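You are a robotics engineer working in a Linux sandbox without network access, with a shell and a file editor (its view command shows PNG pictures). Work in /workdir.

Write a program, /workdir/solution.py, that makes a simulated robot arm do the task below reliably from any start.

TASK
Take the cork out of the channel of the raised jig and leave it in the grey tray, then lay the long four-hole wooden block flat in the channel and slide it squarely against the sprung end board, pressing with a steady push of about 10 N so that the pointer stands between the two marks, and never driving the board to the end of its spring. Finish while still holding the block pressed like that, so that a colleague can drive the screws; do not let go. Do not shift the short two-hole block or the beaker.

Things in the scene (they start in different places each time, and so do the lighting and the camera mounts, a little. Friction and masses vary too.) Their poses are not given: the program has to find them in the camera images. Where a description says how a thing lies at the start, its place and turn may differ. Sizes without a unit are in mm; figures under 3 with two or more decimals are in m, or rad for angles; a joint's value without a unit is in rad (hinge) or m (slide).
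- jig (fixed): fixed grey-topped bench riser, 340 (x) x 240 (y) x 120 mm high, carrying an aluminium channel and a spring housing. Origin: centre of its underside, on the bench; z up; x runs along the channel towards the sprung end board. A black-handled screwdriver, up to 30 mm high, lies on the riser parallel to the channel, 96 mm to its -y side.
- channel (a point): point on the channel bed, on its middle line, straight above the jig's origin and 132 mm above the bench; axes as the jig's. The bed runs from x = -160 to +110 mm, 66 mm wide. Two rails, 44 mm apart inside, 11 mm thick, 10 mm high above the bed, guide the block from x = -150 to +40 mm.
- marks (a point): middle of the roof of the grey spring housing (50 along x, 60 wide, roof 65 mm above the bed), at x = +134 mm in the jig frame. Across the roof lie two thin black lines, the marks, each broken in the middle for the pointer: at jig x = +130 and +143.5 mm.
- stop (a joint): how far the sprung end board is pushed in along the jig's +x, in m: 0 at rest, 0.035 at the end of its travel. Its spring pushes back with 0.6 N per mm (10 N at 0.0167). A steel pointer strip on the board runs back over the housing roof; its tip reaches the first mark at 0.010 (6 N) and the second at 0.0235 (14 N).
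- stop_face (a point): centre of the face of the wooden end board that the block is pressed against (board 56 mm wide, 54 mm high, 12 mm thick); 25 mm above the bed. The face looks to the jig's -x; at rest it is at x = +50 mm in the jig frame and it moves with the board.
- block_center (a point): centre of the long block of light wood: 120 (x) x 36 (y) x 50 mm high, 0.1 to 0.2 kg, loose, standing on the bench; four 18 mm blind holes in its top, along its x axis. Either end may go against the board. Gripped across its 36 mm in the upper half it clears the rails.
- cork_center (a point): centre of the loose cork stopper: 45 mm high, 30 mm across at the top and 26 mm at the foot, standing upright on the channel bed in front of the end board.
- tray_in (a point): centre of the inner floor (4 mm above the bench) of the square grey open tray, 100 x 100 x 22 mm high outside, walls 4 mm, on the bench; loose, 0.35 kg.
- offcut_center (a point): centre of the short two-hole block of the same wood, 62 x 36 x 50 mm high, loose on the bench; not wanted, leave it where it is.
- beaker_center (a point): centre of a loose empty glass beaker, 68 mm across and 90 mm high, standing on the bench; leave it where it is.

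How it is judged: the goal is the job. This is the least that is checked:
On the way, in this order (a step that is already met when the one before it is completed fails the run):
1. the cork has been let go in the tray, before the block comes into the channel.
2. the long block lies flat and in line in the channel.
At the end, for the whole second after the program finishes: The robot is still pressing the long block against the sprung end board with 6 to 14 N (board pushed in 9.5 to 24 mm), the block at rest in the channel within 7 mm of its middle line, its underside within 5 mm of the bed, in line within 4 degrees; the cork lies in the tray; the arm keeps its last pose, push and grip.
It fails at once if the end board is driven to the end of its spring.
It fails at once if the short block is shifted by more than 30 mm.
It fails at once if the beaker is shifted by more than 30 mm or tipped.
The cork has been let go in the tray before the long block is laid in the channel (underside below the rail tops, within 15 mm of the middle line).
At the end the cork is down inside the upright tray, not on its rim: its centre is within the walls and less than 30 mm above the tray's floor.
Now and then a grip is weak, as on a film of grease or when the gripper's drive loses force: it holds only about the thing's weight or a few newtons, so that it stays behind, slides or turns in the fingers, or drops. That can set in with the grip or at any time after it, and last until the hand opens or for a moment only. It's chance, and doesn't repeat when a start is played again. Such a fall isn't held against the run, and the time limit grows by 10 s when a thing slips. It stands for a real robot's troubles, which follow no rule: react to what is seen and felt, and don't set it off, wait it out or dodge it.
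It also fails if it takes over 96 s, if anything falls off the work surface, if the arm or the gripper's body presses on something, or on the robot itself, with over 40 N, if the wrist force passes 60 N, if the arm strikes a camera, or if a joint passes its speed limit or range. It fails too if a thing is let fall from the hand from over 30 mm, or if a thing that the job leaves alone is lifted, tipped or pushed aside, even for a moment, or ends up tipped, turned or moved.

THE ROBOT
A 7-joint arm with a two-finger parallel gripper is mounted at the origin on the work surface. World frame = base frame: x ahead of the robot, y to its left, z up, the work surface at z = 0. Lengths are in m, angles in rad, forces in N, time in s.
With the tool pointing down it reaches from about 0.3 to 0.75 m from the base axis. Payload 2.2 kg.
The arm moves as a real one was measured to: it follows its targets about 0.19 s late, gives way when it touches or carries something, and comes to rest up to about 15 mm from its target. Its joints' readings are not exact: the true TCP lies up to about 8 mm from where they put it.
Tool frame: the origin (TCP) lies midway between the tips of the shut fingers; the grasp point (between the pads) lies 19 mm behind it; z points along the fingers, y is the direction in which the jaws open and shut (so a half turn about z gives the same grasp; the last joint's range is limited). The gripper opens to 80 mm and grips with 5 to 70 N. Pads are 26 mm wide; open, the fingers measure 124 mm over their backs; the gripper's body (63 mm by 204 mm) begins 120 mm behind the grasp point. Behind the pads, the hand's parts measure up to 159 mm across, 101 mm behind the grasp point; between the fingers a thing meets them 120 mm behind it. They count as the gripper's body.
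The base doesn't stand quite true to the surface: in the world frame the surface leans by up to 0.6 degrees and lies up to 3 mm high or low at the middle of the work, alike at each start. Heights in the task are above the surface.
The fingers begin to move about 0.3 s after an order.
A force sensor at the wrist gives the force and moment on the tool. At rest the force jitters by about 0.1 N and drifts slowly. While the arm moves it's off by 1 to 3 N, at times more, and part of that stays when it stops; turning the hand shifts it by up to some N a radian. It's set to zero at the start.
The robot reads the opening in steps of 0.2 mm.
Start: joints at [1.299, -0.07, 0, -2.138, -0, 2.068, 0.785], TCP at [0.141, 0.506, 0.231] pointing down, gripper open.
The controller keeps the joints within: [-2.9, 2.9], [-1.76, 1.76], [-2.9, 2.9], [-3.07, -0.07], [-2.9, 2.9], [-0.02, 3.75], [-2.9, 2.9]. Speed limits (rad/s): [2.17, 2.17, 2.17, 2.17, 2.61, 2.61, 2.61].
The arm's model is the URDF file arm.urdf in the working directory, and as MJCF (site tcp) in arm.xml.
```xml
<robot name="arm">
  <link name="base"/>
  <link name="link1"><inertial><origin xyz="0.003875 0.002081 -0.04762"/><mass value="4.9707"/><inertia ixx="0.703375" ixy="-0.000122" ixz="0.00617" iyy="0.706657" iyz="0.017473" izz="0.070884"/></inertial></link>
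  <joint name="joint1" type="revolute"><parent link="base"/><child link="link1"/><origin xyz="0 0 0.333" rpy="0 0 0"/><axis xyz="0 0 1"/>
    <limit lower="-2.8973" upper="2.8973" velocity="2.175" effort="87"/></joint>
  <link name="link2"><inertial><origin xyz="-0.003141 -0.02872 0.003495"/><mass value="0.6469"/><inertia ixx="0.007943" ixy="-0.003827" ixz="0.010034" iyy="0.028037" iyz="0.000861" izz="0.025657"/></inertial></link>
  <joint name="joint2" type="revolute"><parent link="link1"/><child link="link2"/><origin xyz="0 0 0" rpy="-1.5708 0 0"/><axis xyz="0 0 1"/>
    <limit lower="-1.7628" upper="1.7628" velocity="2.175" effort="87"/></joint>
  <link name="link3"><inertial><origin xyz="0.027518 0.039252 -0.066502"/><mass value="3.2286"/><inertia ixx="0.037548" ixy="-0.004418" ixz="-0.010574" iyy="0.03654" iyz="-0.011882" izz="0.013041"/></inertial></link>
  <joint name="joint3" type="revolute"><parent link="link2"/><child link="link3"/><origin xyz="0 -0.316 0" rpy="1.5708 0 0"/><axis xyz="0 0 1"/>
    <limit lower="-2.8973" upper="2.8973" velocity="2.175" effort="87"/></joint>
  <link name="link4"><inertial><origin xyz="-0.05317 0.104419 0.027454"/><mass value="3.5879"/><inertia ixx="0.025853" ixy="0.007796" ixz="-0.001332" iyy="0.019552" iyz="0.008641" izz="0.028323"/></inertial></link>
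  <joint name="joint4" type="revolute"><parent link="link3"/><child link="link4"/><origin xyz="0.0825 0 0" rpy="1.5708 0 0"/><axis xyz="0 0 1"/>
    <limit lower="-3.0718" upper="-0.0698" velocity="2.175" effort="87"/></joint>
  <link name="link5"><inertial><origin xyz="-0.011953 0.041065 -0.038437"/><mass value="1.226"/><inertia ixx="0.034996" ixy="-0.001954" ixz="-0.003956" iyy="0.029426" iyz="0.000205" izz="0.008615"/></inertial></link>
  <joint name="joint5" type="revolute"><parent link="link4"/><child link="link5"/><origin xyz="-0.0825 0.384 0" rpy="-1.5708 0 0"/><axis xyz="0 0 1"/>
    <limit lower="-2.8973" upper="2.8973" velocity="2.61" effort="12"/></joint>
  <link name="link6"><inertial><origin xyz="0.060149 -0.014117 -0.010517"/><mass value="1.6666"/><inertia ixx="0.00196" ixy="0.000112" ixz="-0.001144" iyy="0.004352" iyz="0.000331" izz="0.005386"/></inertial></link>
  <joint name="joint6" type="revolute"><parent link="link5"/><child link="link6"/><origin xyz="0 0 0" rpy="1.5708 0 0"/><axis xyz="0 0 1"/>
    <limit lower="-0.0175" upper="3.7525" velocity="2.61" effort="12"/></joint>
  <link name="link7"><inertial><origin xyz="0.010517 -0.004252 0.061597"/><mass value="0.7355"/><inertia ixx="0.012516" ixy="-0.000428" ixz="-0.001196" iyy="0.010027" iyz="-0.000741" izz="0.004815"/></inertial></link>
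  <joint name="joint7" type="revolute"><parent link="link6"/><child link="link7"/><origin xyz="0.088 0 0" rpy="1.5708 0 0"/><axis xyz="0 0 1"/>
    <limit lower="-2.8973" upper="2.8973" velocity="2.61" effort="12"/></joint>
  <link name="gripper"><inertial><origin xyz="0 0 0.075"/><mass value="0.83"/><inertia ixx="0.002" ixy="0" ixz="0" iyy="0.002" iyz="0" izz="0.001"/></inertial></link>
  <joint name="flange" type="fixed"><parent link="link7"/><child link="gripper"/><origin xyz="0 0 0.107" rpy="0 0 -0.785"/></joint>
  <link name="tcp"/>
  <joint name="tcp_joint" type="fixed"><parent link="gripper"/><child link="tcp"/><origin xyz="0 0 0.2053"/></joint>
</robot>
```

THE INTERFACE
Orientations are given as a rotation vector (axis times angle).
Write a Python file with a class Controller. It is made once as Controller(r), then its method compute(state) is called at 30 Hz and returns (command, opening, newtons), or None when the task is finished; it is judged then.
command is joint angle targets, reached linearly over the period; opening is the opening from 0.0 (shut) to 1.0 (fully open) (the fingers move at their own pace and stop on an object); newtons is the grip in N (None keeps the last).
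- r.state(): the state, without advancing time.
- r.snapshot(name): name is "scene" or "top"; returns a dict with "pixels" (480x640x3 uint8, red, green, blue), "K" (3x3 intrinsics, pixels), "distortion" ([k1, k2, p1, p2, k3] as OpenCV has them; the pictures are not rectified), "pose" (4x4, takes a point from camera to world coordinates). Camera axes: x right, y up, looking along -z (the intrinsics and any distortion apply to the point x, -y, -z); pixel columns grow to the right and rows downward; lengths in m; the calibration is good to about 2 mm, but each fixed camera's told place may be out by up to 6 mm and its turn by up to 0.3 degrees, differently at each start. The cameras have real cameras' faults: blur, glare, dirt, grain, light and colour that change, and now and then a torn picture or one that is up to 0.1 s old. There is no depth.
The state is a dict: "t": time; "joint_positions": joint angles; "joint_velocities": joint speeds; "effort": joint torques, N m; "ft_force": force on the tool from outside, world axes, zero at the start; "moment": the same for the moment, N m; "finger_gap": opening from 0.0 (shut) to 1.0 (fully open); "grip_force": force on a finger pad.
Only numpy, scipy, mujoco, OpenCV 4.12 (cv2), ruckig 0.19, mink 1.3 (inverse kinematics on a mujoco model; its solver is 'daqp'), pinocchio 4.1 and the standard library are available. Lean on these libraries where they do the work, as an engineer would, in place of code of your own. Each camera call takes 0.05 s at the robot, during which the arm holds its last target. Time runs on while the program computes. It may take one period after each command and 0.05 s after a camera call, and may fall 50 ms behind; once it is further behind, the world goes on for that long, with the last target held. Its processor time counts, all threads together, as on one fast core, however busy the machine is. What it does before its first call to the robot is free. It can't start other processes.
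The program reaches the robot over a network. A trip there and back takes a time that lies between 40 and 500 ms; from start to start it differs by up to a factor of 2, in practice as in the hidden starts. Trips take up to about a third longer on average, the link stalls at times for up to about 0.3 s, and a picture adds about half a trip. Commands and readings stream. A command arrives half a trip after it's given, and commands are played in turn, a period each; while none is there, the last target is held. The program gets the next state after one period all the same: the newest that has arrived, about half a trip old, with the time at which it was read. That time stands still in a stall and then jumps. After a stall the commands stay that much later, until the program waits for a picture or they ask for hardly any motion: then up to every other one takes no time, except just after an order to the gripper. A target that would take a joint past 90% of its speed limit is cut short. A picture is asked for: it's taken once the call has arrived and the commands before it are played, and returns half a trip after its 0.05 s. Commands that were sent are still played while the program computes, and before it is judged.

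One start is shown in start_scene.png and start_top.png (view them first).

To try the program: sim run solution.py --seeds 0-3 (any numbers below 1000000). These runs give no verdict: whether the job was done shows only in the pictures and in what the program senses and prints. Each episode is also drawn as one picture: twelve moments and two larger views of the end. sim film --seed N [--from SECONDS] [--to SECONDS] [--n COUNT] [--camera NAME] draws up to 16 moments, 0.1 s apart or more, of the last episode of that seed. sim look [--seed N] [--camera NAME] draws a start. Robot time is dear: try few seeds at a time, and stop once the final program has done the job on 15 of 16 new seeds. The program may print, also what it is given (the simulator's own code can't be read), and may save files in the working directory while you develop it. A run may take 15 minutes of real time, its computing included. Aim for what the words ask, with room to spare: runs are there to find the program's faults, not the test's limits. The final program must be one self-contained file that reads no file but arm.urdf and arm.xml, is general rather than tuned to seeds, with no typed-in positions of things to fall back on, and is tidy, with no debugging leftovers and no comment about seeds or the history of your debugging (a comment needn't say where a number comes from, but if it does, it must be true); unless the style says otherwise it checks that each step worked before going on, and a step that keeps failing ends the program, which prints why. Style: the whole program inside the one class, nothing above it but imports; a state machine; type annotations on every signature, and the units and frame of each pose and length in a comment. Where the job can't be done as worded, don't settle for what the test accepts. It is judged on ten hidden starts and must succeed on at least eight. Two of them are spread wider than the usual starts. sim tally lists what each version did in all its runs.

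View /workdir/start_scene.png

View /workdir/start_top.png

```bash
cd /workdir; ls -la; cat arm.xml; sim --help; nproc; python -V
```

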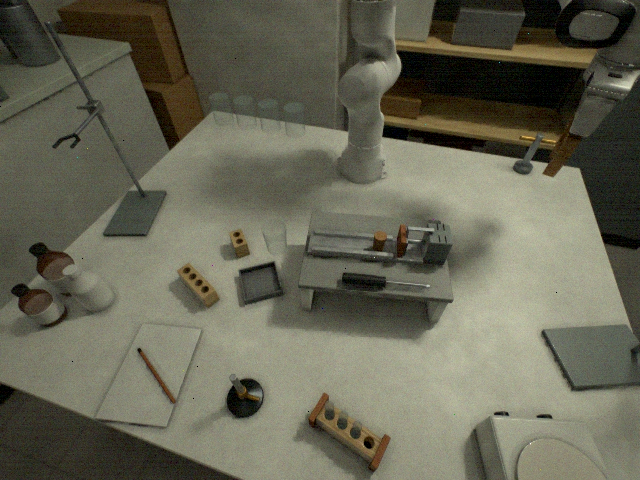

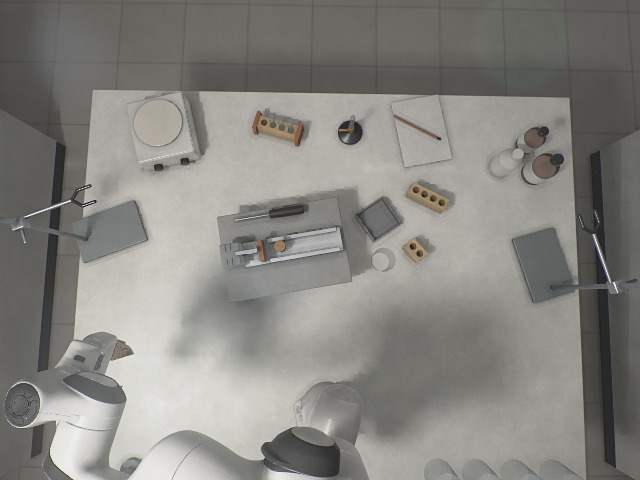

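```text
total 956
drwxr-xr-x  3 agent agent   4096 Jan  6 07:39 .
drwxr-xr-x 23 root  root    4096 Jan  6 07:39 ..
-rw-r--r--  1 agent agent   3568 Jan  1  1970 arm.urdf
-rw-r--r--  1 agent agent   2538 Jan  1  1970 arm.xml
drwxr-xr-x  2 agent agent   4096 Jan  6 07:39 pics
-rw-r--r--  1 agent agent 583117 Jan  1  1970 start_scene.png
-rw-r--r--  1 agent agent 371266 Jan  1  1970 start_top.png
<mujoco model="arm">
  <compiler angle="radian" eulerseq="XYZ"/>
  <worldbody>
    <body name="link1" pos="0 0 0.333" euler="0 0 0">
      <joint name="joint1" axis="0 0 1" range="-2.8973 2.8973" armature="0.186"/>
      <inertial pos="0.003875 0.002081 -0.04762" mass="4.9707" fullinertia="0.703375 0.706657 0.070884 -0.000122 0.00617 0.017473"/>
      <body name="link2" pos="0 0 0" euler="-1.5708 0 0">
        <joint name="joint2" axis="0 0 1" range="-1.7628 1.7628" armature="0.12"/>
        <inertial pos="-0.003141 -0.02872 0.003495" mass="0.6469" fullinertia="0.007943 0.028037 0.025657 -0.003827 0.010034 0.000861"/>
        <body name="link3" pos="0 -0.316 0" euler="1.5708 0 0">
          <joint name="joint3" axis="0 0 1" range="-2.8973 2.8973" armature="0.113"/>
          <inertial pos="0.027518 0.039252 -0.066502" mass="3.2286" fullinertia="0.037548 0.03654 0.013041 -0.004418 -0.010574 -0.011882"/>
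          <body name="link4" pos="0.0825 0 0" euler="1.5708 0 0">
            <joint name="joint4" axis="0 0 1" range="-3.0718 -0.0698" armature="0.0824"/>
            <inertial pos="-0.05317 0.104419 0.027454" mass="3.5879" fullinertia="0.025853 0.019552 0.028323 0.007796 -0.001332 0.008641"/>
            <body name="link5" pos="-0.0825 0.384 0" euler="-1.5708 0 0">
              <joint name="joint5" axis="0 0 1" range="-2.8973 2.8973" armature="0.0737"/>
              <inertial pos="-0.011953 0.041065 -0.038437" mass="1.226" fullinertia="0.034996 0.029426 0.008615 -0.001954 -0.003956 0.000205"/>
              <body name="link6" pos="0 0 0" euler="1.5708 0 0">
                <joint name="joint6" axis="0 0 1" range="-0.0175 3.7525" armature="0.0347"/>
                <inertial pos="0.060149 -0.014117 -0.010517" mass="1.6666" fullinertia="0.00196 0.004352 0.005386 0.000112 -0.001144 0.000331"/>
                <body name="link7" pos="0.088 0 0" euler="1.5708 0 0">
                  <joint name="joint7" axis="0 0 1" range="-2.8973 2.8973" armature="0.0344"/>
                  <inertial pos="0.010517 -0.004252 0.061597" mass="0.7355" fullinertia="0.012516 0.010027 0.004815 -0.000428 -0.001196 -0.000741"/>
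                  <body name="gripper" pos="0 0 0.107" euler="0 0 -0.785">
                    <inertial pos="0 0 0.075" mass="0.83" diaginertia="0.002 0.002 0.001"/>
                    <site name="tcp" pos="0 0 0.2053"/>
                  </body>
                </body>
              </body>
            </body>
          </body>
        </body>
      </body>
    </body>
  </worldbody>
</mujoco>usage: sim [-h] {run,look,film,tally} ...

positional arguments:
  {run,look,film,tally}

options:
  -h, --help            show this help message and exit
4
Python 3.13.15
```

```bash
cd /workdir; for c in run look film tally; do sim $c --help; done; ls pics; sim look --seed 1; sim look --seed 2 --camera top; ls pics; python -c "import matplotlib; print('mpl')"; pip list 2>/dev/null
```

```text
usage: sim run [-h] [--seeds SEEDS] [--film] program

positional arguments:
  program

options:
  -h, --help     show this help message and exit
  --seeds SEEDS
  --film
usage: sim look [-h] [--seed SEED] [--camera CAMERA]

options:
  -h, --help       show this help message and exit
  --seed SEED
  --camera CAMERA
usage: sim film [-h] [--seed SEED] [--from START] [--to STOP] [--n N]
                [--camera CAMERA]

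options:
  -h, --help       show this help message and exit
  --seed SEED
  --from START
  --to STOP
  --n N
  --camera CAMERA
usage: sim tally [-h] [program]

positional arguments:
  program

options:
  -h, --help  show this help message and exit
picture: /workdir/pics/look_1.png
picture: /workdir/pics/look_2.png
look_1.png
look_2.png
Traceback (most recent call last):
  File "<string>", line 1, in <module>
    import matplotlib; print('mpl')
    ^^^^^^^^^^^^^^^^^
ModuleNotFoundError: No module named 'matplotlib'
```

View /workdir/pics/look_1.png

View /workdir/pics/look_2.png

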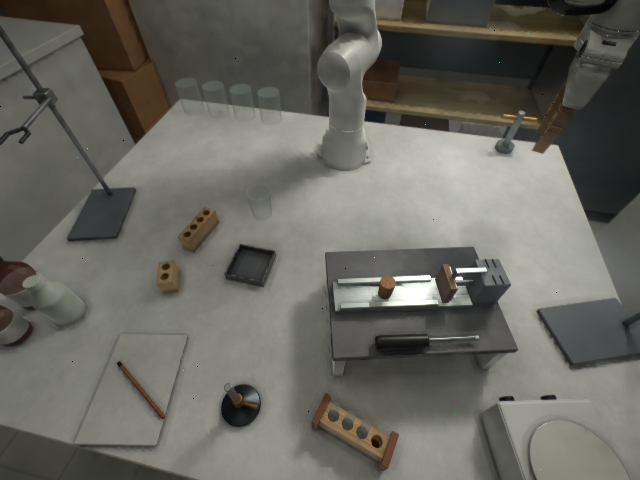

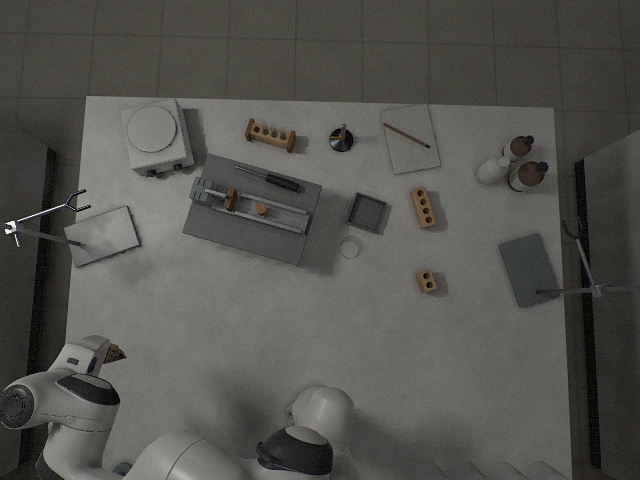

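```bash
cd /workdir; mkdir -p dev data; cat > dev/cap.py <<'E'
import numpy as np, pickle, time, os
class Controller:
    def __init__(s, r):
        s.r=r
        out={'scene':[], 'top':[]}
        for i in range(3):
            for n in out:
                t=r.state()['t']
                out[n].append(r.snapshot(n))
                print(n, t, r.state()['t'])
        out['state']=r.state()
        k=len(os.listdir('/workdir/data'))
        pickle.dump(out, open(f'/workdir/data/cap_{time.time_ns()}.pkl','wb'))
        for n in ('scene','top'):
            print({k:v for k,v in out[n][0].items() if k!='pixels'})
        print(out['state'])
    def compute(s, st):
        return None
E
time sim run dev/cap.py --seeds 0-1; ls data pics
```

```text
seed 0: ran (3.61 s)
  peaks (forces smoothed over 0.04 s; joint_speed as a share of its limit): {'wrist_N': 0.04, 'joint_speed': 0.0}
  printed:
    scene 0.0 0.2667
    top 0.2667 0.6833
    scene 0.6833 1.0417
    top 1.0417 1.4417
    scene 1.4417 1.775
    top 1.775 2.1917
    {'K': array([[329.51111111,   0.        , 319.5       ],
           [  0.        , 329.51111111, 239.5       ],
           [  0.        ,   0.        ,   1.        ]]), 'distortion': array([-0.0091,  0.0116,  0.    ,  0.    ,  0.    ]), 'pose': array([[-0.28075627, -0.75441549,  0.59332385,  0.93937378],
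           [ 0.95975085, -0.22541916,  0.16752463,  0.1418064 ],
           [ 0.00736339,  0.61647666,  0.78733875,  0.73972132],
           [ 0.        ,  0.        ,  0.        ,  1.        ]])}
    {'K': array([[461.06      ,   0.        , 322.1       ],
           [  0.        , 460.91333333, 239.18666667],
           [  0.        ,   0.        ,   1.        ]]), 'distortion': array([ 7.630e-03, -4.988e-02, -9.000e-05, -4.700e-04,  3.309e-02]), 'pose': array([[-7.32289925e-03,  9.92140991e-01, -1.24910486e-01,
             3.33528817e-01],
           [-9.99970700e-01, -6.98692076e-03,  3.12763336e-03,
             6.47960093e-04],
           [ 2.23031359e-03,  1.24929730e-01,  9.92163086e-01,
             1.37868442e+00],
           [ 0.00000000e+00,  0.00000000e+00,  0.00000000e+00,
             1.00000000e+00]])}
    {'t': 2.1917, 'joint_positions': array([ 1.29900071e+00, -7.02221417e-02,  1.12302735e-05, -2.13866541e+00,
            1.39607855e-07,  2.06779894e+00,  7.85013102e-01]), 'joint_velocities': array([-0.0004324 ,  0.00057207, -0.00030209, -0.00188768,  0.00033828,
            0.00092994,  0.00024247]), 'effort': array([-9.29255118e-02, -2.76493187e+01, -1.88720536e-01,  2.26996948e+01,
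            5.63845649e-01,  2.38437385e+00,  2.48850605e-02]), 'ft_force': array([-0.12856241, -0.12811297, -0.29382994]), 'moment': array([-0.00607279,  0.0082431 , -0.01110457]), 'grip_force': 0.0, 'finger_gap': 1.0002484472049689}
seed 1: ran (3.57 s)
  peaks (forces smoothed over 0.04 s; joint_speed as a share of its limit): {'wrist_N': 0.04, 'joint_speed': 0.0}
  printed:
    scene 0.0 0.2583
    top 0.2583 0.625
    scene 0.625 0.9917
    top 0.9917 1.35
    scene 1.35 1.7833
    top 1.7833 2.1583
    {'K': array([[329.51111111,   0.        , 319.5       ],
           [  0.        , 329.51111111, 239.5       ],
           [  0.        ,   0.        ,   1.        ]]), 'distortion': array([-0.0091,  0.0116,  0.    ,  0.    ,  0.    ]), 'pose': array([[-0.21748734, -0.75505482,  0.61853979,  0.94201508],
           [ 0.97603822, -0.17276623,  0.13229218,  0.12036804],
           [ 0.00697494,  0.63249035,  0.77453683,  0.70134971],
           [ 0.        ,  0.        ,  0.        ,  1.        ]])}
    {'K': array([[461.06      ,   0.        , 322.1       ],
           [  0.        , 460.91333333, 239.18666667],
           [  0.        ,   0.        ,   1.        ]]), 'distortion': array([ 7.630e-03, -4.988e-02, -9.000e-05, -4.700e-04,  3.309e-02]), 'pose': array([[-2.00249587e-02,  9.90907362e-01, -1.33047363e-01,
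             3.16106406e-01],
           [-9.99794382e-01, -2.02717564e-02, -5.00509020e-04,
             1.12340282e-02],
           [-3.19306180e-03,  1.33009984e-01,  9.91109554e-01,
             1.39980627e+00],
           [ 0.00000000e+00,  0.00000000e+00,  0.00000000e+00,
             1.00000000e+00]])}
    {'t': 2.1583, 'joint_positions': array([ 1.29900283e+00, -7.02227538e-02, -1.06855563e-05, -2.13866497e+00,
            3.98810871e-08,  2.06780326e+00,  7.85000051e-01]), 'joint_velocities': array([-3.93857141e-04, -3.78097058e-04,  1.20834930e-03,  1.22742443e-03,
           -2.54308415e-04, -4.04054552e-05, -1.74431060e-03]), 'effort': array([-9.63118641e-02, -2.76690165e+01, -1.82014685e-01,  2.27248754e+01,
            5.52100097e-01,  2.39505275e+00, -2.37714802e-02]), 'ft_force': array([-0.06172407, -0.19882443, -0.04786207]), 'moment': array([-0.00369197, -0.01081423, -0.00741339]), 'grip_force': 0.0, 'finger_gap': 1.0002484472049689}
2 run
data:
cap_1799221198416414872.pkl
cap_1799221199159008948.pkl

pics:
look_1.png
look_2.png

real	0m5.051s
user	0m0.024s
sys	0m0.004s
```

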